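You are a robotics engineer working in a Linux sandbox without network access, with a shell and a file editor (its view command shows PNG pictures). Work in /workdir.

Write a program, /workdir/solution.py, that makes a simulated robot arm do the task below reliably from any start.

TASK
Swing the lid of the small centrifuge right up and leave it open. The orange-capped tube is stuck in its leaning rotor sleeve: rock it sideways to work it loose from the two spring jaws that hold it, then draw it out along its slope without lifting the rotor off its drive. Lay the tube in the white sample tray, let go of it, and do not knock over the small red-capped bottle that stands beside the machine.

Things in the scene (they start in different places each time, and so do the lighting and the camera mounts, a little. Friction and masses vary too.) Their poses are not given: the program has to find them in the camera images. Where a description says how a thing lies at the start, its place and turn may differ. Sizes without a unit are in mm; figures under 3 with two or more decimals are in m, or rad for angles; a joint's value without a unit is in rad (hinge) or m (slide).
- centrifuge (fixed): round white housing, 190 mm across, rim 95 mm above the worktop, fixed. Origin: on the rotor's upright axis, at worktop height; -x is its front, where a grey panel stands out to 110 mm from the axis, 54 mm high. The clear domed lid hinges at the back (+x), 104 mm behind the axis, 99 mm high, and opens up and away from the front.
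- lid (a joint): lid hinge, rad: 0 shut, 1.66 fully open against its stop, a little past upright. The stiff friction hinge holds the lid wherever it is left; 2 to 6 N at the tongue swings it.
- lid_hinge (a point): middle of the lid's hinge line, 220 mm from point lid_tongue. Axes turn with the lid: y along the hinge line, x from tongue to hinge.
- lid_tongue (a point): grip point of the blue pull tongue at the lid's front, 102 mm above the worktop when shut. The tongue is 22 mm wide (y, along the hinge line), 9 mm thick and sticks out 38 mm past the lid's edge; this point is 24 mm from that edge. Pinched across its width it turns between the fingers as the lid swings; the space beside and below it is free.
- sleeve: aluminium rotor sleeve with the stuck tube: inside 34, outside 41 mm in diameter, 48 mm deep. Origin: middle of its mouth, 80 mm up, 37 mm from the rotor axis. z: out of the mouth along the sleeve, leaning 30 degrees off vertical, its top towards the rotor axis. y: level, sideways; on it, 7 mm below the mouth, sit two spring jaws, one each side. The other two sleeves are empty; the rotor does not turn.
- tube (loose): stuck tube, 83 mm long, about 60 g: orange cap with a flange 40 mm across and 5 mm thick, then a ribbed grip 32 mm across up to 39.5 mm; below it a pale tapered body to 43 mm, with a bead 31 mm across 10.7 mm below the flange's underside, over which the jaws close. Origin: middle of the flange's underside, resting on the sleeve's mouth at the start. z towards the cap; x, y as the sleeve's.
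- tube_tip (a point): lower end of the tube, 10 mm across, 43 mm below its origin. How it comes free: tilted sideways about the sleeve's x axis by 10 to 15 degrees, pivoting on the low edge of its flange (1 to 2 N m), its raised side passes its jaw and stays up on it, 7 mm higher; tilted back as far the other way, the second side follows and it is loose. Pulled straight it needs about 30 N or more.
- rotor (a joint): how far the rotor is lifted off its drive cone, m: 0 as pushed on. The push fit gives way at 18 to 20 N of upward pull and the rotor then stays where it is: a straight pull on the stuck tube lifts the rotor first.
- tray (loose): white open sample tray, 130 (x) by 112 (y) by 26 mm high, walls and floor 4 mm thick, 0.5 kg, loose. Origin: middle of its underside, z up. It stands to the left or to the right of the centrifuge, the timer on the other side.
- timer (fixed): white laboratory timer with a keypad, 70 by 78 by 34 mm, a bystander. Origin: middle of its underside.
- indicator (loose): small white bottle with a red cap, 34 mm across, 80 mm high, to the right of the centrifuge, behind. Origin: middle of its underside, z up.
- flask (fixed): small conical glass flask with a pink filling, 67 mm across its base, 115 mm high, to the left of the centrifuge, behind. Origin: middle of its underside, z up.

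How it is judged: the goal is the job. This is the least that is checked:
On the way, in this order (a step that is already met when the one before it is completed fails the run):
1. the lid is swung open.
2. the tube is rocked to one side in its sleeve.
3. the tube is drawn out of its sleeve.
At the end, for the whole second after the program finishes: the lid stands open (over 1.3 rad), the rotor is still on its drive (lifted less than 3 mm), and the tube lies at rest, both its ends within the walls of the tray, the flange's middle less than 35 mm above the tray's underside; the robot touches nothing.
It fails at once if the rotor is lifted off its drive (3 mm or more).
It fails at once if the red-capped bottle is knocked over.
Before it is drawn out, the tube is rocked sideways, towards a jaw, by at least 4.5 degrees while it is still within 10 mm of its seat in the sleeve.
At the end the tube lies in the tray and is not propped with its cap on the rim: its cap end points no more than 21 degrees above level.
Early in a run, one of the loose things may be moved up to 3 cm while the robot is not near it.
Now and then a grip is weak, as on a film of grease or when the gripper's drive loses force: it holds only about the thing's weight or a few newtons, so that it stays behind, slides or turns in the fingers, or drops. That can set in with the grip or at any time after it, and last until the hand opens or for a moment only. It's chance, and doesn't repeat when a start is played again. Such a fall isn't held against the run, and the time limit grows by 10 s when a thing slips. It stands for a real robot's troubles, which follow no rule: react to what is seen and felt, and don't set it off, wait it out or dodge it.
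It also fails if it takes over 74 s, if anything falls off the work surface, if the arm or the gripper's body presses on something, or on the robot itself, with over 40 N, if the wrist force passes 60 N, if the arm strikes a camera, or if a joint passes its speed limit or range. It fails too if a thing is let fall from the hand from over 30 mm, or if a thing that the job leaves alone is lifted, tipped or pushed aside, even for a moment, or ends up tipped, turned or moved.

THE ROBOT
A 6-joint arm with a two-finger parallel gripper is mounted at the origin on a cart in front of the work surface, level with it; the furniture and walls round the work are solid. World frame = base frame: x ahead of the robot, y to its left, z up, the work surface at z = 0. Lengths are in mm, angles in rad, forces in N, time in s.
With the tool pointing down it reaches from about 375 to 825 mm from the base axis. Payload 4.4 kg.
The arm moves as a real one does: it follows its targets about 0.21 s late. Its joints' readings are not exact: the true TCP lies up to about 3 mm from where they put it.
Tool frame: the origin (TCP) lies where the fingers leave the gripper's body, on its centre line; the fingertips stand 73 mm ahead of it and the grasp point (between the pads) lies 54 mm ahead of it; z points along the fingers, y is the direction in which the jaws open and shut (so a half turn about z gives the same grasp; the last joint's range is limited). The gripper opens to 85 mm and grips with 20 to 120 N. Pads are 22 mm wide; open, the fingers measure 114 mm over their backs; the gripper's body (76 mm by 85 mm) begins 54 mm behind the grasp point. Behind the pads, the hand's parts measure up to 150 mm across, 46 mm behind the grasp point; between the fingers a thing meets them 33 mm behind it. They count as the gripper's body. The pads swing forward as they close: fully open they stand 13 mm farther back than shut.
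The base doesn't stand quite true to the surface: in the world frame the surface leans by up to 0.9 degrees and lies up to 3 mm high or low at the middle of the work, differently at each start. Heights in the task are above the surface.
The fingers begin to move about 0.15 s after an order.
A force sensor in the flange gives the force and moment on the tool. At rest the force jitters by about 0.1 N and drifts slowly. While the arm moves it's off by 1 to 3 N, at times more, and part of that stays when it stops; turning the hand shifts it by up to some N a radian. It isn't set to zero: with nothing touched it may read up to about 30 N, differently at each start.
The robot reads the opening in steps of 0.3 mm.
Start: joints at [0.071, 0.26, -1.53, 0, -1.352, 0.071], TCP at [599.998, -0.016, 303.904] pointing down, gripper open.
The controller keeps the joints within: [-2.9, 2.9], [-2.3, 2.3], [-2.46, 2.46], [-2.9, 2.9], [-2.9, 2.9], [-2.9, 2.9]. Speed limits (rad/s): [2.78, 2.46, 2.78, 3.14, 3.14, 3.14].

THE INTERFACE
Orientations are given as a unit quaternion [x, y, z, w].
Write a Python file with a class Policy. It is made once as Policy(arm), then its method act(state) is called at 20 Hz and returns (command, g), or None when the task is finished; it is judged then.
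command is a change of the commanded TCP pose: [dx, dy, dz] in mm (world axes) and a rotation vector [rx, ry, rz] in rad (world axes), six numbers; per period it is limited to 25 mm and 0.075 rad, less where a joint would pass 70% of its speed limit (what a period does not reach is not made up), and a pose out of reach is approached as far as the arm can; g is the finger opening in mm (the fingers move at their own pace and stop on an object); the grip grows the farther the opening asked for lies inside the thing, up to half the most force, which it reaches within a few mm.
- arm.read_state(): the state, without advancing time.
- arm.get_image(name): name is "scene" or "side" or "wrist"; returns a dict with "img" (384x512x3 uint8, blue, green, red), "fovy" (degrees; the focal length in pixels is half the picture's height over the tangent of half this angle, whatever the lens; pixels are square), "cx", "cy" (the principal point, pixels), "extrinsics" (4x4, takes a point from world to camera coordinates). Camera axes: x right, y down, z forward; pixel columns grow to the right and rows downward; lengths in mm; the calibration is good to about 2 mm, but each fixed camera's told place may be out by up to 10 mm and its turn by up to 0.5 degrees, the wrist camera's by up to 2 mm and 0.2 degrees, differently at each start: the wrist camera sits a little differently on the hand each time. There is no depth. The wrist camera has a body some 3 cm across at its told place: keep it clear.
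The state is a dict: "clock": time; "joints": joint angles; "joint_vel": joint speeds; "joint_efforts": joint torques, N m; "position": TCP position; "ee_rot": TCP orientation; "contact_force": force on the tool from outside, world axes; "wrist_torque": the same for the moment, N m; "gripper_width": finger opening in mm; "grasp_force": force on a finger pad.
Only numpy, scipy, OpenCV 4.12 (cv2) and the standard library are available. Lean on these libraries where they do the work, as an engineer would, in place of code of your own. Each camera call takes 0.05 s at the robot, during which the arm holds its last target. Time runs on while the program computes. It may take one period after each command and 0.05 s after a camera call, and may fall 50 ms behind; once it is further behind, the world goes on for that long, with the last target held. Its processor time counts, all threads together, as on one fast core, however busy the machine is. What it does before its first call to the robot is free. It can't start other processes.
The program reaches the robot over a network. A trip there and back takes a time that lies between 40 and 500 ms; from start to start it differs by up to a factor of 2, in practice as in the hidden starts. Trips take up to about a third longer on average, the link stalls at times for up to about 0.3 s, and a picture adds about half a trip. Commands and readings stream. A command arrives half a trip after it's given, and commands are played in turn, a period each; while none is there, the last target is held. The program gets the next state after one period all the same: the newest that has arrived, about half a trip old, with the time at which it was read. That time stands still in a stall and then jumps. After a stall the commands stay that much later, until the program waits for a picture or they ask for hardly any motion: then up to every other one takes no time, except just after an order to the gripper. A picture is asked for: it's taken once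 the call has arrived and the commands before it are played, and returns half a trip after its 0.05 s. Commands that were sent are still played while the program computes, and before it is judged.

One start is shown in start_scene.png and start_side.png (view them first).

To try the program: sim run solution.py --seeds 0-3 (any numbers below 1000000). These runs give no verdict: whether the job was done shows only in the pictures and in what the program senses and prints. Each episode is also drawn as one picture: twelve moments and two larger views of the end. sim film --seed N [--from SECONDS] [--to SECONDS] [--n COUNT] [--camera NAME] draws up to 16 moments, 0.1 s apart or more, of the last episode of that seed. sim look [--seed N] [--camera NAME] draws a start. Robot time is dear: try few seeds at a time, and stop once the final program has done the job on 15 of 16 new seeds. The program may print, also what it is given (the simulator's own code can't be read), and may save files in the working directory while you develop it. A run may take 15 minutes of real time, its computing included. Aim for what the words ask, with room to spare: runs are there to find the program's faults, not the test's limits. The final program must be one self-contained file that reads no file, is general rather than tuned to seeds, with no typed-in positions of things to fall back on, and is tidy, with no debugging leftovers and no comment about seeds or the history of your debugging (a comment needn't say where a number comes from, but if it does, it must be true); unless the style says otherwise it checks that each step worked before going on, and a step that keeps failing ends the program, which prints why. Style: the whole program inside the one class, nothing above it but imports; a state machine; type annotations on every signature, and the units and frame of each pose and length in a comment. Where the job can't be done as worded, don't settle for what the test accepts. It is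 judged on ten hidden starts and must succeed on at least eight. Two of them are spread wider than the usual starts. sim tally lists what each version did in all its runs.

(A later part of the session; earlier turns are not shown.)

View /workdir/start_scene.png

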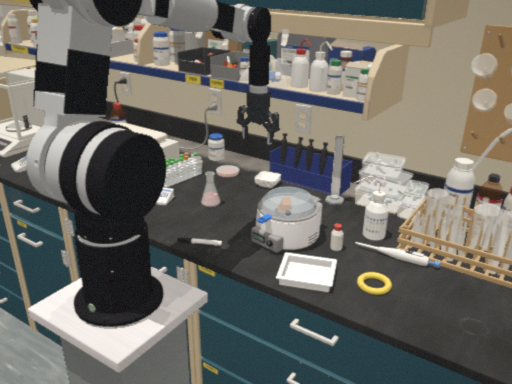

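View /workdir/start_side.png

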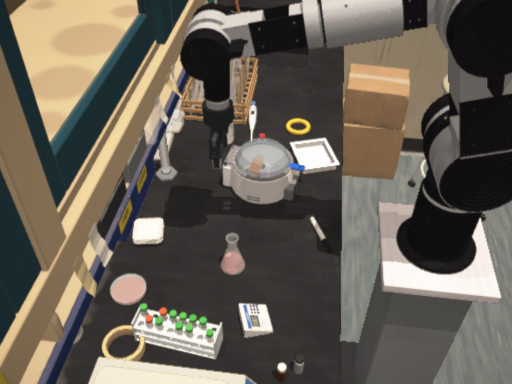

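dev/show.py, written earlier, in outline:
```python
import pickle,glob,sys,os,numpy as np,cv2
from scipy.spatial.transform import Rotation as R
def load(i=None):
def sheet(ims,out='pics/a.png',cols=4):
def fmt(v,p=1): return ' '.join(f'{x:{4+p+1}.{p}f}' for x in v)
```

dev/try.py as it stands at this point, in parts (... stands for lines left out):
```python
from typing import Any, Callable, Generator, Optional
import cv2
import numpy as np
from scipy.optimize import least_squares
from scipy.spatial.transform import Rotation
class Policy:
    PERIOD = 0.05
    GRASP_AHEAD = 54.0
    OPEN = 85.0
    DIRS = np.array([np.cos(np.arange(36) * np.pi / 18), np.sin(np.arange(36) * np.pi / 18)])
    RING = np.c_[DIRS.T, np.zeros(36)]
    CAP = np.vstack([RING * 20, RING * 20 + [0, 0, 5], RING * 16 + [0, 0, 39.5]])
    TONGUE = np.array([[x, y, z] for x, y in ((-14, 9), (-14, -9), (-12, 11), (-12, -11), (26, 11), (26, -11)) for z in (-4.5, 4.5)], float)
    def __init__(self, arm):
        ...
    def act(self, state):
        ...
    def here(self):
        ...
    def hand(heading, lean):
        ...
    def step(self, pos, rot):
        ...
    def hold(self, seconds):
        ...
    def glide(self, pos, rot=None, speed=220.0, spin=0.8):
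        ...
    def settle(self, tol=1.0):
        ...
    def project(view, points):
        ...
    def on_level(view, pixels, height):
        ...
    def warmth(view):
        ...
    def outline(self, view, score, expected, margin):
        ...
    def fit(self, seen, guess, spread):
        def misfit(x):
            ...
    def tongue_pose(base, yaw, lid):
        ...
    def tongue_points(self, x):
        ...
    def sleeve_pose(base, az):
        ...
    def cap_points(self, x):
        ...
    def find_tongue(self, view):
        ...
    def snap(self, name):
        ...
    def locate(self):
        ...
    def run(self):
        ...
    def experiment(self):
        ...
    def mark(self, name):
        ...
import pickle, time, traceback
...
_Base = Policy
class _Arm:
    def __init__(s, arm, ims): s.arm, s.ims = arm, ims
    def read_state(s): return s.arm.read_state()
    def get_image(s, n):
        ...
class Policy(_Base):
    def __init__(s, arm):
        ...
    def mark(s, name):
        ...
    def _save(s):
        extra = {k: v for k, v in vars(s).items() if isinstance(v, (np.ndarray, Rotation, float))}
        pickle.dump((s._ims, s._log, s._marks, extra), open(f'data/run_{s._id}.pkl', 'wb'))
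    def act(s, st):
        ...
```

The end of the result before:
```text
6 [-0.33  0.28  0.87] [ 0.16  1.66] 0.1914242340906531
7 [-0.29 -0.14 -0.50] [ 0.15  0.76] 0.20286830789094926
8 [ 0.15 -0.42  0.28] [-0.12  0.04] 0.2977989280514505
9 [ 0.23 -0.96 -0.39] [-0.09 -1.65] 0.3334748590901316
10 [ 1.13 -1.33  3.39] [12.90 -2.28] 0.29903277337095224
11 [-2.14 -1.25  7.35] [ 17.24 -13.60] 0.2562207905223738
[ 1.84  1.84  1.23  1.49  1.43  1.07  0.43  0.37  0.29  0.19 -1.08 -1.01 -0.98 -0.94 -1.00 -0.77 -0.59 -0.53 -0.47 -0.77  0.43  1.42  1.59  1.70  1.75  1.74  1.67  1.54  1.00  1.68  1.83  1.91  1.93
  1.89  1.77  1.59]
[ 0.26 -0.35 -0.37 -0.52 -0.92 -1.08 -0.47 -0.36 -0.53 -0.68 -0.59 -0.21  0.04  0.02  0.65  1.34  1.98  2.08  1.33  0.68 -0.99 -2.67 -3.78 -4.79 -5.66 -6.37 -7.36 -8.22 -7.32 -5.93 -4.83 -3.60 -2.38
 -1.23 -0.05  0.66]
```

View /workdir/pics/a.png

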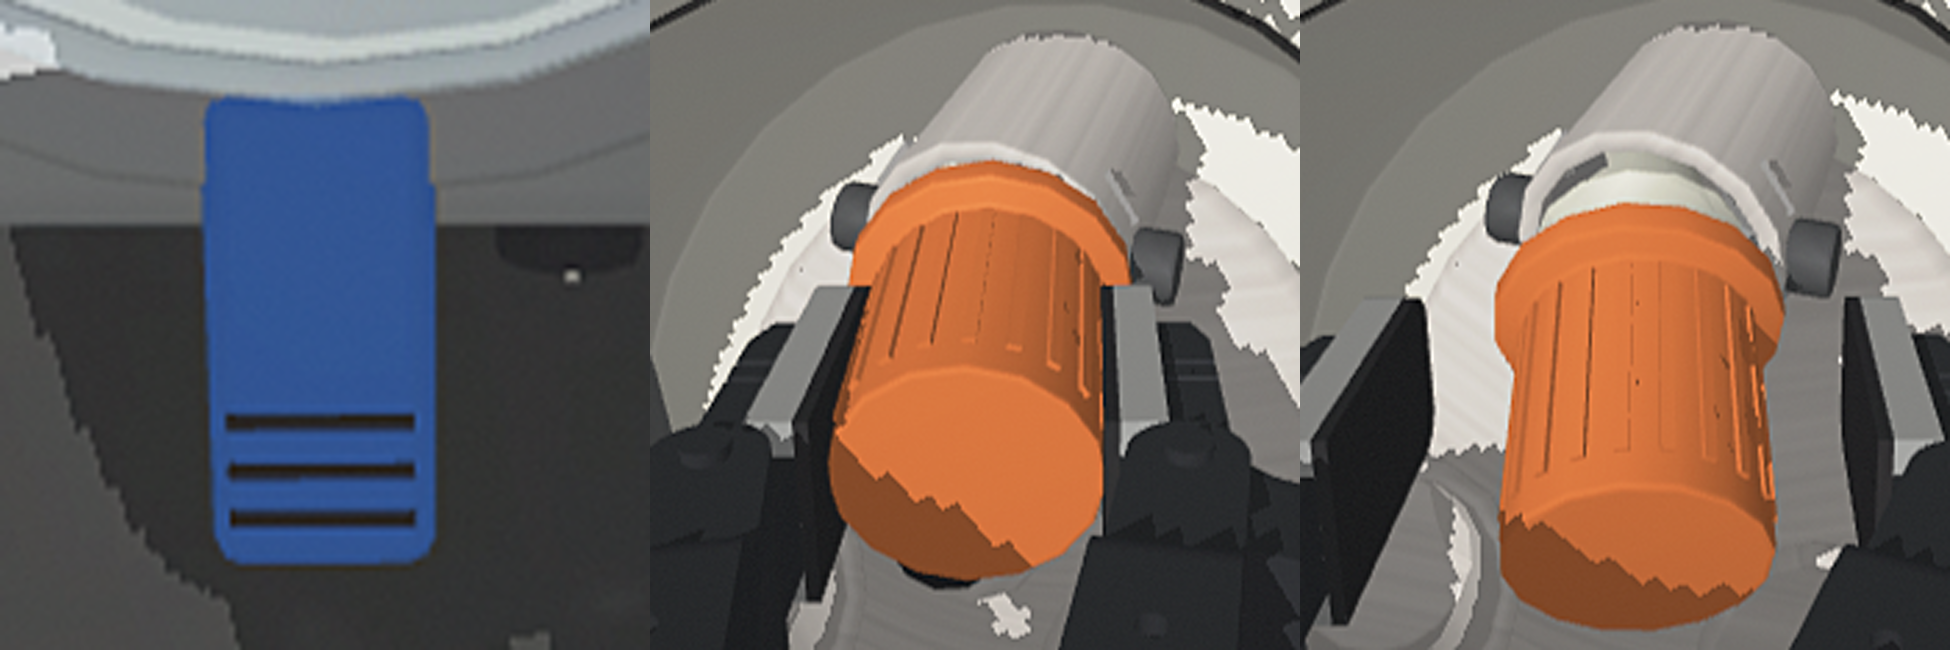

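```bash
cd /workdir; cat > solution.py <<'E'
from collections import Counter
from functools import partial
from typing import Any, Callable, Generator, Optional

import cv2
import numpy as np
from scipy.optimize import least_squares
from scipy.spatial.transform import Rotation


class Policy:
    """Opens the centrifuge, rocks the stuck tube loose, draws it out and lays it in the tray.

    A state machine: each state is a generator that yields one command per period, checks its
    own result and returns the name of the next state.

    Lengths are in mm, angles in rad, forces in N, times in s, picture coordinates in px.
    Positions and rotations are in the world frame unless a comment names another one.
    The hand's position is that of its grasp point, between the pads.
    """

    Command = tuple[np.ndarray, float]  # change of the TCP pose (mm, rad; world), opening (mm)
    Pose = tuple[np.ndarray, Rotation]  # position (mm) and orientation
    View = dict[str, Any]  # a picture with its calibration
    Sighting = tuple[View, Callable[[np.ndarray], np.ndarray], np.ndarray]  # view, model, outline
    Steps = Generator[Command, None, Any]

    PERIOD = 0.05  # s
    MAX_VISITS = 4  # how often one state may be entered
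    UP = np.array([0.0, 0.0, 1.0])
    GRASP_POINT = np.array([0.0, 0.0, 54.0])  # mm, tool frame

    # An outline is the reach (px) of a silhouette along each of these picture directions.
    DIRECTIONS = np.array([np.cos(np.arange(36) * np.pi / 18), np.sin(np.arange(36) * np.pi / 18)])
    RING = np.c_[DIRECTIONS.T, np.zeros(36)]  # unit circle about z

    # Centrifuge frame, mm.
    HINGE = np.array([104.0, 0.0, 99.0])
    HOUSING = np.vstack([RING * 105, RING * 105 + UP * 100, RING * 70 + UP * 140])  # with the lid shut
    SLEEVE_RADIUS, SLEEVE_HEIGHT = 37.0, 80.0
    SLEEVE_LEAN = np.radians(30)
    # Lid frame (origin on the hinge), mm.
    TONGUE_POINT = np.array([-220.0, 0.0, 3.0])
    TONGUE_GRIP = np.array([-222.0, 0.0, 3.0])
    TONGUE = TONGUE_POINT + np.array([[x, side * y, z] for x, y in ((-14, 9), (-12, 11), (28, 11))
                                      for side in (-1, 1) for z in (-4, 4)])
    LID_GOAL, LID_OPEN = 1.63, 1.5  # rad: where the swing ends; what counts as right up
    # Tube frame, mm.
    CAP = np.vstack([RING * 20, RING * 20 + UP * 5, RING * 16 + UP * 39.5])
    TIP = UP * -43
    BODY = np.vstack([CAP, RING * 5 + TIP])
    CAP_GRIP = UP * 28
    # Tray frame, mm.
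    TRAY_HALF = np.array([65.0, 56.0])
    TRAY_WALL, TRAY_HEIGHT = 4.0, 26.0

    # Finger openings, mm.
    WIDE, ROUND_TONGUE, ON_TONGUE, ROUND_CAP, ON_CAP = 85.0, 48.0, 20.0, 54.0, 20.0
    # The hand leans less than the sleeve, which keeps the elbow off its limit.
    CAP_HAND_LEAN = np.radians(20)
    ROCK_TILT, ROCK_RATE = np.radians(14), np.radians(7)  # rad, rad/s
    LOOSE_LIFT = 9.0  # mm above the seat: the bead is clear of both jaws
    MAX_PULL = 10.0  # N upwards, about half of what lifts the rotor
    CARRY_HEIGHT = 190.0  # mm, grasp point above the worktop
    LAY_LEAN, MAX_HAND_LEAN = np.radians(57), np.radians(50)  # off vertical: tube, hand

    def __init__(self, arm: Any) -> None:
        self.arm = arm
        self.state = arm.read_state()
        self.pos, self.rot = self._hand_now()  # commanded hand pose
        self.opening = self.WIDE  # commanded, mm
        self.force_zero = self.state["contact_force"]  # N, reading with nothing touched
        self.force_clock = -1.0  # s, time of the last force reading given way to
        self.base = np.zeros(3)  # centrifuge origin, mm
        self.yaw = 0.0  # centrifuge's turn about z, rad
        self.azimuth = 0.0  # bearing of the sleeve from the rotor axis, rad
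        self.lid = 0.0  # rad
        self.overview: Policy.View = {}  # side picture with the lid shut
        self.tray: Policy.Pose = (np.zeros(3), Rotation.identity())
        self.tube: Policy.Pose = (np.zeros(3), Rotation.identity())
        self.held: Policy.Pose = (np.zeros(3), Rotation.identity())  # tube in the hand's frame
        self.phase = "survey"
        self.trouble = ""
        self.steps = self._run()

    def act(self, state: dict[str, Any]) -> Optional[Command]:
        self.state = state
        return next(self.steps, None)

    # ------------------------------------------------------------------ state machine

    def _run(self) -> Steps:
        states = {
            "survey": self._survey, "grip_tongue": self._grip_tongue, "swing_lid": self._swing_lid,
            "check_lid": self._check_lid, "find_tray": self._find_tray, "find_sleeve": self._find_sleeve,
            "grip_cap": self._grip_cap, "rock": self._rock, "draw": self._draw, "let_go": self._let_go,
            "carry": self._carry, "lay": self._lay, "find_tube": self._find_tube, "pick_up": self._pick_up,
        }
        visits: Counter[str] = Counter()
        while self.phase != "done":
            visits[self.phase] += 1
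            if visits[self.phase] > self.MAX_VISITS:
                print(f"Giving up at '{self.phase}': {self.trouble}.")
                return
            self.phase = yield from states[self.phase]()
        print(f"Done at {self.state['clock']:.1f} s: the lid is open and the tube lies in the tray.")

    def _retry(self, phase: str, trouble: str) -> str:
        """Reports a failed check and names the state that deals with it."""
        self.trouble = trouble
        print(f"{self.state['clock']:.1f} s, {self.phase}: {trouble}.")
        return phase

    def _survey(self) -> Steps:
        """Finds the centrifuge from its tongue and from the cap seen through the lid."""
        self.overview = self.arm.get_image("side")
        spotted = self._spot_tongue(self.overview) or self._spot_tongue(self.arm.get_image("scene"))
        if spotted is None:
            yield from self._move(self.pos + self.UP * 30)
            return self._retry("survey", "no blue tongue in the fixed cameras")
        yield from self._move(spotted[0] + [80, 0, 170], self._hand(0, 0))
        high = self.arm.get_image("wrist")
        spotted = self._spot_tongue(high)
        if spotted is None:
            return self._retry("survey", "no blue tongue in the wrist camera")
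        tongue, yaw = spotted
        base = tongue * [1, 1, 0] + self._turn(yaw).apply([110, 0, 0])
        cap = self._outline(high, self._orange(high), base + self.RING * 60 + self.UP * 100, 0)
        if cap is None:
            return self._retry("survey", "no orange cap under the lid")
        middle = np.linalg.lstsq(self.DIRECTIONS.T, cap, rcond=None)[0]
        outward = self._on_level(high, middle, 95)[0] - base
        guess = np.r_[base, yaw, np.arctan2(outward[1], outward[0])]
        spread = np.array([30, 30, 3, 0.5, 2])
        sightings = [(high, self._seated_cap, cap)] + self._sight_tongue(high, guess)
        guess, _ = self._fit(sightings, guess, spread)

        tongue = self._lid_points(guess[:3], guess[3], 0, self.TONGUE_GRIP)
        yield from self._move(tongue + self.UP * 70, self._hand(guess[3], 0))
        sightings += self._sight_tongue(self.arm.get_image("wrist"), guess)
        found, misfit = self._fit(sightings, guess, spread)
        if len(sightings) < 3 or misfit > 2.5:
            return self._retry("survey", "the pictures do not match the centrifuge")
        self.base, self.yaw, self.azimuth = found[:3], found[3], found[4]
        return "grip_tongue"

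    def _grip_tongue(self) -> Steps:
        self.opening = self.ROUND_TONGUE
        pos, rot = self._tongue_grasp(self.lid)
        yield from self._move(pos - rot.apply(self.UP * 70), rot)
        if not (yield from self._approach(pos)):
            return self._retry("check_lid", "the fingers met something on the way to the tongue")
        yield from self._close(self.ON_TONGUE)
        if not self._gripping(19, 25):
            return self._retry("check_lid", "no firm grip on the tongue")
        return "swing_lid"

    def _swing_lid(self) -> Steps:
        """Leads the tongue round the hinge, giving way sideways and along the lid."""
        start, give = self.lid, np.zeros(3)  # give: mm, lid frame
        for share in self._ramp(1.0 + 2.6 * (self.LID_GOAL - start)):
            angle = start + share * (self.LID_GOAL - start)
            axes = Rotation.from_euler("ZY", [self.yaw, angle])
            give += axes.inv().apply(self._give_way()) * [1, 1, 0]
            pos, rot = self._tongue_grasp(angle)
            yield self._step(pos + axes.apply(give), rot)
            offset = self._turn(-self.yaw).apply(self._hand_now()[0] - self.base) - self.HINGE
            self.lid = max(np.arctan2(offset[2], -offset[0]), 0.0)
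            if not self._gripping(19, 25):
                return self._retry("check_lid", "the grip on the tongue gave way")
            if np.linalg.norm(self._force()) > 42:
                return self._retry("check_lid", "the lid resists")
        yield from self._hold(0.4)
        self.lid = self.LID_GOAL
        return "check_lid"

    def _check_lid(self) -> Steps:
        """Lets go of the tongue and measures the lid's angle."""
        yield from self._open(self.ROUND_TONGUE + 12)
        pos, rot = self._tongue_grasp(self.lid)
        yield from self._move(pos - rot.apply(self.UP * 70), rot)
        angle = self._lid_angle(self.arm.get_image("wrist"))
        if angle is None:
            self.lid = max(self.lid - 0.4, 0.0)
            return self._retry("check_lid", "the tongue is not in sight")
        self.lid = angle
        if angle < self.LID_OPEN:
            return self._retry("grip_tongue", f"the lid stands at only {angle:.2f} rad")
        self.opening = self.WIDE
        yield from self._glide(self.pos + self._turn(self.yaw).apply([-130, 0, -10]))
        return "find_tray"

    def _find_tray(self) -> Steps:
        """Spots the tray in the side picture and measures it from above."""
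        beside = np.array([510, self.base[1], self.base[2]])  # middle of the strip searched
        rough, _ = self._match_tray(self.overview, beside, (140, 480), 5.0, 10)
        yield from self._move(rough[0] + [-10, 0, 240], self._hand(0, 0))
        self.tray, match = self._match_tray(self.arm.get_image("wrist"), rough[0], (70, 70), 2.0, 3)
        if match < 0.6:
            self.overview = self.arm.get_image("side")
            return self._retry("find_tray", "the tray is not where it was spotted")
        return "find_sleeve"

    def _find_sleeve(self) -> Steps:
        """Measures the seated cap, and with it the sleeve, from two sides."""
        guess = np.r_[self.base, self.azimuth]
        sightings = []
        for heading, lean, distance in ((self.azimuth - 0.6, 0.1, 150), (self.azimuth, self.CAP_HAND_LEAN, 85)):
            rot = self._hand(heading, lean)
            grip = self._place(self._sleeve(self.base, self.azimuth), self.CAP_GRIP)
            yield from self._move(grip - rot.apply(self.UP * distance), rot)
            view = self.arm.get_image("wrist")
            outline = self._outline(view, self._orange(view), self._seated_cap(guess), 25)
            if outline is None:
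                return self._retry("find_sleeve", "the cap is not in sight")
            sightings.append((view, self._seated_cap, outline))
        found, misfit = self._fit(sightings, guess, np.array([10, 10, 5, 0.3]))
        if misfit > 2:
            return self._retry("find_sleeve", "the pictures do not match a seated cap")
        self.base, self.azimuth = found[:3], found[3]
        self.tube = self._sleeve(self.base, self.azimuth)
        return "grip_cap"

    def _grip_cap(self) -> Steps:
        """Grips the cap in the sleeve with a pad above each jaw, so the pads carry the rocking moment."""
        sleeve = self._sleeve(self.base, self.azimuth)[1]
        rot = Rotation.from_rotvec(sleeve.apply([self._tilt(), 0, 0])) * self._hand(self.azimuth, self.CAP_HAND_LEAN)
        pos = self._place(self.tube, self.CAP_GRIP)
        self.opening = self.ROUND_CAP
        yield from self._move(pos - rot.apply(self.UP * 50), rot)
        if not (yield from self._approach(pos)):
            return self._retry("let_go", "the fingers met something on the way to the cap")
        yield from self._close(self.ON_CAP)
        if not self._gripping(28, 35):
            return self._retry("let_go", "no firm grip on the cap")
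        self._note_hold((self.pos, self.rot))
        return "rock"

    def _rock(self) -> Steps:
        """Tilts the tube towards one jaw, then the other, then upright, never pulling hard."""
        mouth, sleeve = self._sleeve(self.base, self.azimuth)
        origin, turn = sleeve.inv().apply(self.tube[0] - mouth), (sleeve.inv() * self.tube[1]).as_rotvec()
        side = -1 if self._tilt() < -0.08 else 1
        # Tube poses in the sleeve's frame: x, y, z (mm) and a rotation vector (rad).
        stops = np.array([[*origin, *turn],
                          [0, -1.2 * side, max(origin[2], 20 * np.sin(self.ROCK_TILT)), side * self.ROCK_TILT, 0, 0],
                          [0, 1.2 * side, max(origin[2], 10.5), -side * self.ROCK_TILT, 0, 0],
                          [0, 0, max(origin[2], 13), 0, 0, 0]])
        give = np.zeros(3)  # mm
        deadline = self.state["clock"] + 14
        for start, end, rate in zip(stops, stops[1:], self.ROCK_RATE * np.array([1, 1.2, 1.6])):
            stride = rate * self.PERIOD / max(np.linalg.norm(end[3:] - start[3:]), 0.05)
            share = 0.0
            while share < 1:
                # The rocking slows to a halt as the pull on the rotor nears its limit.
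                share = min(share + stride * np.clip((self.MAX_PULL + self._force()[2]) / 4, 0, 1), 1)
                give += self._give_way()
                aim = start + share * (end - start)
                yield self._step(*self._hand_for((mouth + sleeve.apply(aim[:3]) + give,
                                                  sleeve * Rotation.from_rotvec(aim[3:]))))
                if not self._gripping(26, 37):
                    return self._retry("let_go", "the grip on the cap gave way")
                if np.linalg.norm(self._force()) > 42 or self.state["clock"] > deadline:
                    return self._retry("let_go", "the tube resists")
        yield from self._settle(3)
        if not self._look_at_held_tube():
            return self._retry("let_go", "the cap has slid in the fingers")
        if self._lift() < self.LOOSE_LIFT:
            return self._retry("rock", f"the tube has risen only {self._lift():.1f} mm")
        return "draw"

    def _draw(self) -> Steps:
        """Draws the loose tube out along the sleeve's axis."""
        mouth, sleeve = self._sleeve(self.base, self.azimuth)
        for lift, speed in ((self._lift() + 6, 12), (58, 50)):  # mm above the seat, mm/s
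            pos, rot = self._hand_for((mouth + sleeve.apply(self.UP * lift), sleeve))
            if not (yield from self._glide(pos, rot, speed, 0.2, self._pulling)):
                return self._retry("let_go", "the tube is still caught in the sleeve")
        yield from self._settle(3)
        if not self._gripping(26, 37, 0) or not self._look_at_held_tube() and self._lift() < 43:
            return self._retry("let_go", "the tube stayed behind")
        return "carry"

    def _let_go(self) -> Steps:
        """Releases the tube over the rotor and sees how it has come to rest."""
        yield from self._open(self.ROUND_CAP + 10)
        grip = self._place(self._sleeve(self.base, self.azimuth), self.CAP_GRIP)
        rot = self._hand(self.azimuth, self.CAP_HAND_LEAN)
        yield from self._glide(self.pos - self.rot.apply(self.UP * 40))
        yield from self._move(grip - rot.apply(self.UP * 85), rot)
        tube = self._fit_tube([self.arm.get_image("wrist")], [self._sleeve(self.base, self.azimuth)], 60)
        if tube is not None:
            self.tube = tube
        return "grip_cap" if tube is not None and self._in_sleeve() else "find_tube"

    def _carry(self) -> Steps:
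        """Brings the tube over the tray, turned for laying."""
        height = self.base[2] + self.CARRY_HEIGHT
        pos, rot = self._laying_pose()
        for aim in ((np.r_[self.pos[:2], height], self.rot), (np.r_[pos[:2], height - 20], rot)):
            if not (yield from self._glide(*aim, 200, 0.8, self._empty)):
                return self._retry("find_tube", "the tube has dropped")
        return "lay"

    def _lay(self) -> Steps:
        """Lowers the leaning tube until it touches the tray's floor, and lets it sink onto its side."""
        pos, rot = self._laying_pose()
        yield from self._move(pos + self.UP * 45, rot, 140)
        if self._empty():
            return self._retry("find_tube", "the tube has dropped")
        self._look_at_held_tube()
        pos, rot = self._laying_pose()
        yield from self._move(pos + self.UP * 12, rot, 80)
        self.force_zero = self.state["contact_force"]
        yield from self._glide(pos - self.UP * 10, None, 11, stop=partial(self._pressing, 4.5))
        yield from self._hold(0.3)
        yield from self._open(self.ROUND_CAP)
        yield from self._glide(self.pos - self.rot.apply(self.UP * 50), None, 120)
        self.tube = (self.tray[0] + self.UP * 22, self.tube[1])
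        return "find_tube"

    def _find_tube(self) -> Steps:
        """Finds the tube wherever it has come to rest, and ends the job if that is in the tray."""
        self.opening = self.WIDE
        spot = self.tube[0] if self.pos[2] < self.base[2] + 130 else self.pos
        yield from self._move(self._above(spot, 215), self._hand(self._heading() / 2, 0))
        views = [(yield from self._still_view())]
        spot = self._spot_cap(views[0])
        for name in ("side", "scene"):
            if spot is None:
                views, spot = [], self._spot_cap(self.arm.get_image(name))
        if spot is None:
            yield from self._move(self._above(self.base - [120, 0, 0], 330))
            return self._retry("find_tube", "the tube is not in sight")
        if not views or np.linalg.norm((spot - self.pos)[:2]) > 70:
            yield from self._move(self._above(spot, 215))
            views = [(yield from self._still_view())]
        yield from self._move(self._above(spot + self.rot.apply([-45, 0, 0]), spot[2] - self.base[2] + 140))
        views.append(self.arm.get_image("wrist"))
        tube = self._search_tube(views)
        if tube is None:
            return self._retry("find_tube", "the pictures do not match the cap")
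        self.tube = tube
        if self._in_tray():
            return "done"
        return self._retry("let_go" if self._in_sleeve() else "pick_up", "the tube does not lie in the tray")

    def _pick_up(self) -> Steps:
        """Grips a fallen tube across its cap, from above."""
        axis = self.tube[1].apply(self.UP)
        pos = self._place(self.tube, self.UP * 23)
        pos[2] = max(pos[2] + 4, self.base[2] + 24)
        bearing = np.arctan2(pos[1], pos[0])
        rot = self._hand(bearing + (np.arctan2(axis[1], axis[0]) - bearing + np.pi / 2) % np.pi - np.pi / 2, 0)
        self.opening = self.ROUND_CAP
        yield from self._move(np.r_[pos[:2], self.pos[2]], rot)
        yield from self._move(pos + self.UP * 45)
        yield from self._approach(pos)
        yield from self._close(self.ON_CAP)
        self._note_hold(self._hand_now())
        if self._gripping(26, 43) and (yield from self._glide(self.pos + self.UP * 30, None, 30, stop=self._pulling)):
            return "carry"
        yield from self._open(self.ROUND_CAP)
        yield from self._glide(self.pos + self.UP * 60)
        return self._retry("find_tube", "the fallen tube could not be picked up")

    # ------------------------------------------------------------------ geometry

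    @staticmethod
    def _turn(angle: float) -> Rotation:
        return Rotation.from_euler("z", angle)

    @staticmethod
    def _hand(heading: float, lean: float) -> Rotation:
        """Fingers down and leant towards the heading, jaws level, camera on the upper side."""
        return Rotation.from_euler("ZYX", [heading, -lean, np.pi])

    @staticmethod
    def _place(pose: Pose, points: np.ndarray) -> np.ndarray:
        """Takes points (mm) from the frame of a pose to the frame the pose is given in."""
        return pose[0] + pose[1].apply(points)

    def _heading(self) -> float:
        return self.rot.as_euler("ZYX")[0]

    def _above(self, point: np.ndarray, height: float) -> np.ndarray:
        """A hand position over a point, at a height (mm) above the worktop, clear of the open lid."""
        local = self._turn(-self.yaw).apply(point - self.base)
        if abs(local[1]) < 190:
            local[0] = min(local[0], 0.0)
        return self.base + self._turn(self.yaw).apply([local[0], local[1], height])

    def _lid_points(self, base: np.ndarray, yaw: float, angle: float, points: np.ndarray) -> np.ndarray:
        return self._place((base + self._turn(yaw).apply(self.HINGE), Rotation.from_euler("ZY", [yaw, angle])), points)

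    def _shut_tongue(self, x: np.ndarray) -> np.ndarray:
        """The tongue's corners for x = centrifuge origin (mm), its yaw, ..."""
        return self._lid_points(x[:3], x[3], 0, self.TONGUE)

    def _tongue_grasp(self, angle: float) -> Pose:
        """The hand leans as the lid rises, which keeps the wrist away from the shelves."""
        return self._lid_points(self.base, self.yaw, angle, self.TONGUE_GRIP), self._hand(self.yaw, angle / 4)

    def _sleeve(self, base: np.ndarray, azimuth: float) -> Pose:
        mouth = base + self._turn(azimuth).apply([self.SLEEVE_RADIUS, 0, self.SLEEVE_HEIGHT])
        return mouth, Rotation.from_euler("ZY", [azimuth, -self.SLEEVE_LEAN])

    def _seated_cap(self, x: np.ndarray) -> np.ndarray:
        """The cap's edges for x = centrifuge origin (mm), ..., the sleeve's azimuth."""
        return self._place(self._sleeve(x[:3], x[-1]), self.CAP)

    def _in_sleeve_frame(self, point: np.ndarray) -> np.ndarray:
        """Takes a point (mm) from the tube's frame to the sleeve's."""
        mouth, sleeve = self._sleeve(self.base, self.azimuth)
        return sleeve.inv().apply(self._place(self.tube, point) - mouth)

    def _lift(self) -> float:
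        """How far (mm) the tube stands above its seat."""
        return self._in_sleeve_frame(np.zeros(3))[2]

    def _tilt(self) -> float:
        """The tube's tilt about the sleeve's x axis."""
        axis = self._in_sleeve_frame(self.UP) - self._in_sleeve_frame(np.zeros(3))
        return np.arctan2(-axis[1], axis[2])

    def _in_sleeve(self) -> bool:
        tip = self._in_sleeve_frame(self.TIP)
        return tip[2] < -15 and np.hypot(*tip[:2]) < 20 and self._lift() > -5

    def _in_tray(self) -> bool:
        """Both ends lie within the walls, low down, and the cap is not propped on the rim."""
        ends = self.tray[1].inv().apply(self._place(self.tube, np.array([self.TIP, self.UP * 39.5])) - self.tray[0])
        rise = self.tube[1].apply(self.UP)[2]
        return bool(np.all(np.abs(ends[:, :2]) < self.TRAY_HALF - 1) and ends[:, 2].mean() < 35
                    and rise < np.sin(np.radians(21)))

    def _note_hold(self, hand: Pose) -> None:
        self.held = (hand[1].inv().apply(self.tube[0] - hand[0]), hand[1].inv() * self.tube[1])

    def _hand_for(self, tube: Pose) -> Pose:
        """The hand pose that puts the held tube at a pose."""
        rot = tube[1] * self.held[1].inv()
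        return tube[0] - rot.apply(self.held[0]), rot

    def _laying_pose(self) -> Pose:
        """The hand pose at which the held tube touches the floor, placed to fall into the tray's middle.

        The hand comes in from the side away from the centrifuge, along a direction with room in the tray.
        """
        centre, turn = self.tray
        headings = -np.sign(centre[1] - self.base[1]) * np.radians(np.arange(40, 96, 5))
        across = headings - turn.as_euler("ZYX")[0]
        room = 1 / np.max(np.abs(np.c_[np.cos(across), np.sin(across)]) / (self.TRAY_HALF - self.TRAY_WALL), axis=1)
        heading = headings[np.argmax(np.minimum(room, 61) - np.abs(np.abs(headings) - 1.1))]
        axis = self.held[1].apply(self.UP)
        pitch = np.arctan2(-axis[0], -axis[2])  # the tube's lean with the hand upright
        lean = np.clip(self.LAY_LEAN - pitch, 0, self.MAX_HAND_LEAN) if pitch > -0.8 else 0.0
        rot = self._hand(heading, lean)
        tipward = self._turn(heading).apply([np.sign(pitch + lean), 0, 0])
        pos = centre + 41 * tipward - rot.apply(self._place(self.held, self.TIP))
        lowest = min(rot.apply(self._place(self.held, self.BODY))[:, 2].min(), -19)  # tube or fingertips
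        return np.r_[pos[:2], centre[2] + self.TRAY_WALL - lowest], rot

    # ------------------------------------------------------------------ touch

    def _hand_now(self) -> Pose:
        rot = Rotation.from_quat(self.state["ee_rot"])
        return self.state["position"] + rot.apply(self.GRASP_POINT), rot

    def _force(self) -> np.ndarray:
        return self.state["contact_force"] - self.force_zero

    def _pressing(self, limit: float) -> bool:
        return self._force()[2] > limit

    def _pulling(self) -> bool:
        return -self._force()[2] > self.MAX_PULL

    def _gripping(self, narrowest: float, widest: float, least_force: float = 8.0) -> bool:
        return narrowest < self.state["gripper_width"] < widest and self.state["grasp_force"] >= least_force

    def _empty(self) -> bool:
        return self.state["gripper_width"] < self.ON_CAP + 3

    def _give_way(self) -> np.ndarray:
        """The shift (mm) for this period that eases the force on the hand; each reading counts once."""
        if self.state["clock"] == self.force_clock:
            return np.zeros(3)
        self.force_clock = self.state["clock"]
        force = self._force()
        return np.clip(0.16 * (force - np.clip(force, -2.5, 2.5)), -4, 4) * self.PERIOD

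    # ------------------------------------------------------------------ motion

    def _step(self, pos: np.ndarray, rot: Rotation) -> Command:
        shift = pos - rot.apply(self.GRASP_POINT) - self.pos + self.rot.apply(self.GRASP_POINT)
        turn = (rot * self.rot.inv()).as_rotvec()
        self.pos, self.rot = pos, rot
        return np.r_[shift, turn], self.opening

    def _hold(self, seconds: float) -> Steps:
        for _ in range(round(seconds / self.PERIOD)):
            yield np.zeros(6), self.opening

    def _ramp(self, seconds: float) -> np.ndarray:
        """Shares of a way, one per period, starting and ending gently."""
        count = int(np.ceil(seconds / self.PERIOD))
        time = np.arange(1, count + 1) / count
        return time * time * (3 - 2 * time)

    def _glide(self, pos: np.ndarray, rot: Optional[Rotation] = None, speed: float = 220.0, spin: float = 0.8,
               stop: Optional[Callable[[], bool]] = None) -> Steps:
        """Commands a straight move (mean mm/s, rad/s). If `stop` holds, halts there and returns False."""
        start_pos, start_rot = self.pos, self.rot
        turn = np.zeros(3) if rot is None else (rot * start_rot.inv()).as_rotvec()
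        for share in self._ramp(max(np.linalg.norm(pos - start_pos) / speed, np.linalg.norm(turn) / spin) + 0.15):
            yield self._step(start_pos + share * (pos - start_pos), Rotation.from_rotvec(share * turn) * start_rot)
            if stop is not None and stop():
                back_pos, back_rot = self._hand_now()
                yield from self._glide(back_pos, back_rot, 400, 1.0)
                return False
        return True

    def _settle(self, tolerance: float) -> Steps:
        """Waits for the hand to come to rest within a tolerance (mm) of its target; returns whether it did."""
        for _ in range(36):
            pos, rot = self._hand_now()
            if (np.linalg.norm(pos - self.pos) < tolerance and (rot * self.rot.inv()).magnitude() < 0.015
                    and np.abs(self.state["joint_vel"]).max() < 0.04):
                return True
            yield from self._hold(self.PERIOD)
        return False

    def _move(self, pos: np.ndarray, rot: Optional[Rotation] = None, speed: float = 220.0) -> Steps:
        """Moves through free space and comes to rest, making up what the controller cut short."""
        rot = self.rot if rot is None else rot
        for _ in range(2):
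            yield from self._glide(pos, rot, speed)
            if (yield from self._settle(3)):
                return
            self.pos, self.rot = self._hand_now()

    def _approach(self, pos: np.ndarray) -> Steps:
        """Moves the open fingers round a thing; returns False if they meet something."""
        self.force_zero = self.state["contact_force"]
        if not (yield from self._glide(pos, None, 55, stop=partial(self._pressing, 10))):
            return False
        yield from self._settle(1.5)
        if self._pressing(10):
            return False
        self.force_zero = self.state["contact_force"]
        return True

    def _close(self, opening: float) -> Steps:
        self.opening = opening
        for _ in range(30):
            yield from self._hold(self.PERIOD)
            if self.state["grasp_force"] > 15:
                break
        yield from self._hold(0.2)

    def _open(self, opening: float) -> Steps:
        self.opening = opening
        for _ in range(30):
            if self.state["gripper_width"] > opening - 4:
                break
            yield from self._hold(self.PERIOD)

    # ------------------------------------------------------------------ sight

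    @staticmethod
    def _focal(view: View) -> float:
        return view["img"].shape[0] / 2 / np.tan(np.radians(view["fovy"]) / 2)

    def _project(self, view: View, points: np.ndarray) -> np.ndarray:
        local = points @ view["extrinsics"][:3, :3].T + view["extrinsics"][:3, 3]  # mm, camera frame
        return local[..., :2] / local[..., 2:] * self._focal(view) + [view["cx"], view["cy"]]

    def _on_level(self, view: View, pixels: np.ndarray, height: float) -> np.ndarray:
        """Where the rays through pixels meet the level z = height (mm)."""
        camera = np.linalg.inv(view["extrinsics"])
        flat = (np.atleast_2d(pixels) - [view["cx"], view["cy"]]) / self._focal(view)
        rays = np.c_[flat, np.ones(len(flat))] @ camera[:3, :3].T
        return camera[:3, 3] + rays * (height - camera[2, 3]) / rays[:, 2:]

    @staticmethod
    def _colour(view: View, lowest_hue: int, highest_hue: int) -> np.ndarray:
        """Saturation (0 to 255) within a band of OpenCV hues, 0 elsewhere; shadows change it little."""
        hsv = cv2.cvtColor(view["img"], cv2.COLOR_BGR2HSV)
        return hsv[..., 1] & cv2.inRange(hsv, (lowest_hue, 0, 45), (highest_hue, 255, 255))

    def _orange(self, view: View) -> np.ndarray:
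        return self._colour(view, 5, 21)

    def _blue(self, view: View) -> np.ndarray:
        return self._colour(view, 100, 116)

    @staticmethod
    def _blobs(mask: np.ndarray) -> list[np.ndarray]:
        """The edge pixels of each patch in a mask, largest first."""
        mask = cv2.morphologyEx(mask.astype(np.uint8), cv2.MORPH_CLOSE, np.ones((3, 3), np.uint8))
        contours, _ = cv2.findContours(mask, cv2.RETR_EXTERNAL, cv2.CHAIN_APPROX_NONE)
        return [c[:, 0] for c in sorted(contours, key=cv2.contourArea, reverse=True) if cv2.contourArea(c) > 15]

    def _reach(self, pixels: np.ndarray) -> np.ndarray:
        return (pixels @ self.DIRECTIONS).max(axis=-2)

    def _outline(self, view: View, colour: np.ndarray, expected: np.ndarray, margin: float) -> Optional[np.ndarray]:
        """Outline of the coloured patch within a margin (px) of expected points; NaN where it is cut off."""
        size = np.array(colour.shape[::-1])
        pixels = self._project(view, expected)
        low, high = np.clip([pixels.min(0) - margin, pixels.max(0) + margin], 0, size).astype(int)
        if min(high - low) < 8:
            return None
        blobs = self._blobs(cv2.threshold(colour[low[1]:high[1], low[0]:high[0]], 0, 1, cv2.THRESH_OTSU)[1])
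        if not blobs:
            return None
        edge = blobs[0] + low
        farthest = edge[(edge @ self.DIRECTIONS).argmax(0)]
        cut = np.any((farthest == 0) | (farthest == size - 1), axis=1)
        return None if cut.mean() > 0.6 else np.where(cut, np.nan, self._reach(edge) + 0.3)

    def _fit(self, sightings: list[Sighting], guess: np.ndarray, spread: np.ndarray) -> tuple[np.ndarray, float]:
        """Fits model parameters to outlines, near a guess; also returns the mean misfit (px)."""
        def misfits(x: np.ndarray) -> np.ndarray:
            gaps = np.concatenate([self._reach(self._project(view, model(x))) - outline
                                   for view, model, outline in sightings])
            return np.r_[gaps[np.isfinite(gaps)], (x - guess) / spread]

        result = least_squares(misfits, guess, loss="soft_l1", x_scale=spread, max_nfev=25, ftol=1e-4)
        return result.x, np.abs(result.fun[:-len(guess)]).mean()

    def _spot_tongue(self, view: View) -> Optional[tuple[np.ndarray, float]]:
        """Rough middle (mm) and yaw of the shut lid's tongue: the blue patch of its size within reach."""
        best, least = None, 25.0
        for edge in self._blobs(self._blue(view) > 110):
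            middle, size, degrees = cv2.minAreaRect(self._on_level(view, edge, 104)[:, :2].astype(np.float32))
            mismatch = abs(max(size) - 42) + abs(min(size) - 25)  # mm
            if 300 < middle[0] < 600 and abs(middle[1]) < 300 and mismatch < least:
                yaw = np.radians((degrees + (90 if size[0] > size[1] else 0)) % 180 - 90)
                best, least = (np.r_[middle, 102], yaw), mismatch
        return best

    def _sight_tongue(self, view: View, guess: np.ndarray) -> list[Sighting]:
        """The shut tongue's outline, if seen, less its inner end, which the lid hides in part."""
        outline = self._outline(view, self._blue(view), self._shut_tongue(guess), 15)
        if outline is None:
            return []
        ends = self._project(view, self._shut_tongue(guess)[[0, 2, -3, -1]])
        inward = ends[2:].mean(0) - ends[:2].mean(0)
        hidden = inward @ self.DIRECTIONS > 0.25 * np.linalg.norm(inward)
        return [(view, self._shut_tongue, np.where(hidden, np.nan, outline))]

    def _lid_angle(self, view: View) -> Optional[float]:
        """The lid angle at which the tongue best covers a blue patch."""
        angles = np.arange(0, 1.72, 0.01)
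        corners = np.array([self._lid_points(self.base, self.yaw, angle, self.TONGUE) for angle in angles])
        expected = self._reach(self._project(view, corners))
        best, least = None, 12.0  # px
        for edge in self._blobs(self._blue(view) > 110):
            misfits = np.sqrt(np.mean((expected - self._reach(edge)) ** 2, axis=1))
            if misfits.min() < least:
                best, least = angles[misfits.argmin()], misfits.min()
        return best

    def _match_tray(self, view: View, near: np.ndarray, reach: tuple[float, float], cell: float,
                    step_degrees: int) -> tuple[Pose, float]:
        """Finds a bright rectangle of the tray's size on the dark worktop, within an x and y reach (mm) of a point.

        Works on a plan of the rim's level with cells of the given size (mm). A perfect match scores 1.
        """
        border, half = 12.0, int(102 / cell)  # dark border round the tray, mm; half a template, cells
        xs, ys = (np.arange(-int(r / cell) - half, int(r / cell) + half + 1) * cell for r in reach)
        plan = near + np.dstack([*np.meshgrid(xs, ys), np.full((len(ys), len(xs)), self.TRAY_HEIGHT)])
        grey = view["img"].min(axis=2).astype(np.float32)
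        housing = cv2.convexHull(self._project(view, self.base + self.HOUSING).astype(np.int32))
        cv2.fillConvexPoly(grey, housing, np.nan)
        grey = cv2.remap(grey, self._project(view, plan).astype(np.float32), None, cv2.INTER_NEAREST,
                         borderValue=np.nan)
        bright = np.nan_to_num(np.clip((grey - np.nanpercentile(grey, 35) - 40) / 20, -1, 1)).astype(np.float32)
        cells = (np.mgrid[-half:half + 1, -half:half + 1][::-1] * cell).reshape(2, -1).T
        best, most = self.tray, -1.0
        for yaw in np.radians(np.arange(0, 180, step_degrees)):
            outside = np.max(np.abs(cells @ self._turn(yaw).as_matrix()[:2, :2]) - self.TRAY_HALF, axis=1)
            inner, outer = outside < 0, (outside >= 0) & (outside < border)
            template = (inner / inner.sum() - outer / outer.sum()).reshape(2 * half + 1, -1) / 2
            _, match, _, (column, row) = cv2.minMaxLoc(
                cv2.matchTemplate(bright, template.astype(np.float32), cv2.TM_CCORR))
            if match > most:
                best, most = (plan[row + half, column + half] - self.UP * self.TRAY_HEIGHT, self._turn(yaw)), match
        return best, most

    def _fit_tube(self, views: list[View], guesses: list[Pose], margin: float) -> Optional[Pose]:
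        """The tube pose that best fits the cap's outlines, found within a margin (px) of the first guess."""
        def pose(start: Policy.Pose, x: np.ndarray) -> Policy.Pose:
            return start[0] + x[:3], start[1] * Rotation.from_rotvec([x[3], x[4], 0])

        def cap(start: Policy.Pose, x: np.ndarray) -> np.ndarray:
            return self._place(pose(start, x), self.CAP)

        outlines = [self._outline(view, self._orange(view), self._place(guesses[0], self.CAP), margin)
                    for view in views]
        if any(outline is None for outline in outlines):
            return None
        best, least = None, 2.0  # px
        for guess in guesses:
            sightings = [(view, partial(cap, guess), outline) for view, outline in zip(views, outlines)]
            found, misfit = self._fit(sightings, np.zeros(5), np.array([15, 15, 15, 0.6, 0.6]))
            if misfit < least:
                best, least = pose(guess, found), misfit
        return best

    def _look_at_held_tube(self) -> bool:
        """Measures the tube in the hand anew; returns whether it is still where it was gripped."""
        view = self.arm.get_image("wrist")
        self.state = self.arm.read_state()
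        pos, rot = self._hand_now()
        expected = (self._place((pos, rot), self.held[0]), rot * self.held[1])
        swung = [Rotation.from_rotvec(rot.apply([0, angle, 0])) for angle in (0, -0.6, 0.6)]
        tube = self._fit_tube([view], [(pos + s.apply(expected[0] - pos), s * expected[1]) for s in swung], 70)
        if tube is None:
            self.tube = expected
            return False
        self.tube = tube
        self._note_hold((pos, rot))
        return np.linalg.norm(self._place(tube, self.CAP_GRIP) - pos) < 8

    def _spot_cap(self, view: View) -> Optional[np.ndarray]:
        """Rough middle (mm) of the orange patch of the cap's size, on the worktop or in the centrifuge."""
        best, least = None, 22.0  # mm
        for edge in self._blobs(self._orange(view) > 150):
            inside = np.linalg.norm((self._on_level(view, edge.mean(0), 85)[0] - self.base)[:2]) < 90
            points = self._on_level(view, edge, self.base[2] + (85 if inside else 22))
            middle, size, _ = cv2.minAreaRect(points[:, :2].astype(np.float32))
            mismatch = abs(max(size) - 48) + abs(min(size) - 38)
            if middle[0] > 300 and np.hypot(*middle) < 800 and mismatch < least:
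                best, least = np.r_[middle, points[0, 2]], mismatch
        return best

    def _search_tube(self, views: list[View]) -> Optional[Pose]:
        """The pose of a tube that may point any way."""
        middle = self._spot_cap(views[-1])
        if middle is None:
            return None
        turns = [Rotation.from_euler("ZY", [heading, 1.3]) for heading in np.arange(6) * np.pi / 3]
        guesses = [(middle - turn.apply(self.UP * 18), turn) for turn in turns]
        return self._fit_tube(views, guesses, 45)

    def _still_view(self) -> Steps:
        """A wrist picture, taken once the cap has stopped rolling."""
        view = self.arm.get_image("wrist")
        for _ in range(8):
            yield from self._hold(0.25)
            before, view = view, self.arm.get_image("wrist")
            spots = self._spot_cap(before), self._spot_cap(view)
            if spots[0] is None or spots[1] is None or np.linalg.norm(spots[0] - spots[1]) < 1:
                break
        return view
E
cat > dev/wrap.txt <<'E'


import pickle, time, traceback
np.set_printoptions(precision=2, suppress=True, linewidth=170)
_Base = Policy
class _Arm:
    def __init__(s, arm, ims): s.arm, s.ims = arm, ims
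    def read_state(s): return s.arm.read_state()
    def get_image(s, n):
        d = s.arm.get_image(n); s.ims.append((n, d, s.arm.read_state())); return d
class Policy(_Base):
    def __init__(s, arm):
        s._ims, s._log, s._ph, s._mf = [], [], None, []
        s._id = int(time.time() * 1000) % 10**9
        super().__init__(_Arm(arm, s._ims))
    def _save(s):
        extra = {k: v for k, v in vars(s).items() if isinstance(v, (np.ndarray, Rotation, float, tuple))}
        pickle.dump((s._ims, s._log, [], extra), open(f'data/run_{s._id}.pkl', 'wb'))
    def _fit(s, *a):
        r = super()._fit(*a); s._mf.append(round(float(r[1]), 2)); return r
    def _match_tray(s, *a):
        r = super()._match_tray(*a); s._mf.append(('tray', r[0][0].round()[:2].tolist(), round(np.degrees(r[0][1].as_euler('ZYX')[0])), round(r[1], 2))); return r
    def _info(s):
        p = s._ph; L = [l for l in s._log[s._i0:]]; F = np.array([l[5] for l in L]) if L else np.zeros((1, 3))
        t = ''
        if p in ('swing_lid', 'rock', 'draw', 'lay', 'grip_cap'): t += f'|F|max {np.linalg.norm(F, axis=1).max():.0f} Fz {F[:, 2].min():.1f}..{F[:, 2].max():.1f} '
        if p in ('survey', 'find_sleeve'): t += f'{s.base} yaw {np.degrees(s.yaw):.1f} az {np.degrees(s.azimuth):.1f}'
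        if p == 'check_lid': t += f'lid {s.lid:.2f}'
        if p in ('rock', 'draw', 'let_go'): t += f'tube@sleeve {s._in_sleeve_frame(np.zeros(3))} tilt {np.degrees(s._tilt()):.1f} '
        if p in ('rock', 'draw', 'lay', 'grip_cap', 'pick_up'): a = s.held[1].apply(s.UP); t += f'held {s._place(s.held, s.CAP_GRIP)} pitch {np.degrees(np.arctan2(-a[0], -a[2])):.0f}'
        if p == 'find_tube':
            e = s.tray[1].inv().apply(s._place(s.tube, np.array([s.TIP, s.UP * 39.5])) - s.tray[0]); t += f'tip {e[0]} top {e[1]} elev {np.degrees(np.arcsin(s.tube[1].apply(s.UP)[2])):.1f}'
        print(f"  [{s.state['clock']:.1f}] {p} {t} {s._mf or ''}"); s._mf = []
    def act(s, st):
        if not s._log: print('log', s._id); s._ph, s._i0 = s.phase, 0
        try: out = super().act(st)
        except Exception:
            print(traceback.format_exc()); out = None
        if s.phase != s._ph: s._info(); s._ph, s._i0 = s.phase, len(s._log)
        s._log.append((st, s.pos.copy(), s.rot.as_quat(), s.opening, s.phase, s._force()))
        if out is None or len(s._log) % 200 == 0: s._save()
        return out
E
cat > dev/tab.py <<'E'
import sys; sys.path.insert(0,'dev'); sys.path.insert(0,'.')
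from show import *
from solution import Policy
ims,log,_,ex=load(sys.argv[1]); P=Policy.__new__(Policy); sheet(ims)
log=[l[:5] for l in log]
for ph in sys.argv[3:]:
    I=[i for i,l in enumerate(log) if l[4]==ph]
    if ph in('rock','draw','grip_cap','let_go'): org,fr=P._sleeve(ex['base'],ex['azimuth'])
    else: org,fr=ex['base'],R.from_euler('z',ex['yaw'])
    table(log,I[0]-(14 if ph in('rock','swing_lid') else 0),I[-1]+1,int(sys.argv[2]),fr,org)
E
cat > dev/go.sh <<'E'
cd /workdir; cat solution.py dev/wrap.txt $2 > dev/try.py; sim run dev/try.py --seeds $1
E
bash dev/go.sh 0; python3 dev/tab.py - 4 rock draw lay
```

View /workdir/pics/a.png

```text
seed 0: stopped at 23.88 s: the force at the wrist passed 60 N (23.88 s, 0.19 s of it while the program computed)
  peaks (forces smoothed over 0.04 s; joint_speed as a share of its limit): {'wrist_N': 62.13, 'joint_speed': 0.44}
  printed:
    log 216405318
      [3.0] survey [537.91 -29.96  -2.11] yaw -11.4 az 51.2 [0.36, 0.41]
      [5.7] grip_tongue  
      [11.4] swing_lid |F|max 39 Fz -22.5..21.0  
      [13.9] check_lid lid 1.60 [('tray', [370.0, -240.0], 0, 0.74)]
      [15.8] find_tray  [('tray', [372.0, -270.0], 0, 0.73)]
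      [19.9] find_sleeve [539.35 -30.49  -1.61] yaw -11.4 az 53.4 [0.45]
      [23.5] grip_cap |F|max 25 Fz -1.0..23.6 held [ 0.  0. -0.] pitch 10 
seed 0 drawn, picture: /workdir/pics/film_3_0.png
1 run
Traceback (most recent call last):
  File "/workdir/dev/tab.py", line 10, in <module>
    table(log,I[0]-(14 if ph in('rock','swing_lid') else 0),I[-1]+1,int(sys.argv[2]),fr,org)
              ~^^^
IndexError: list index out of range
```

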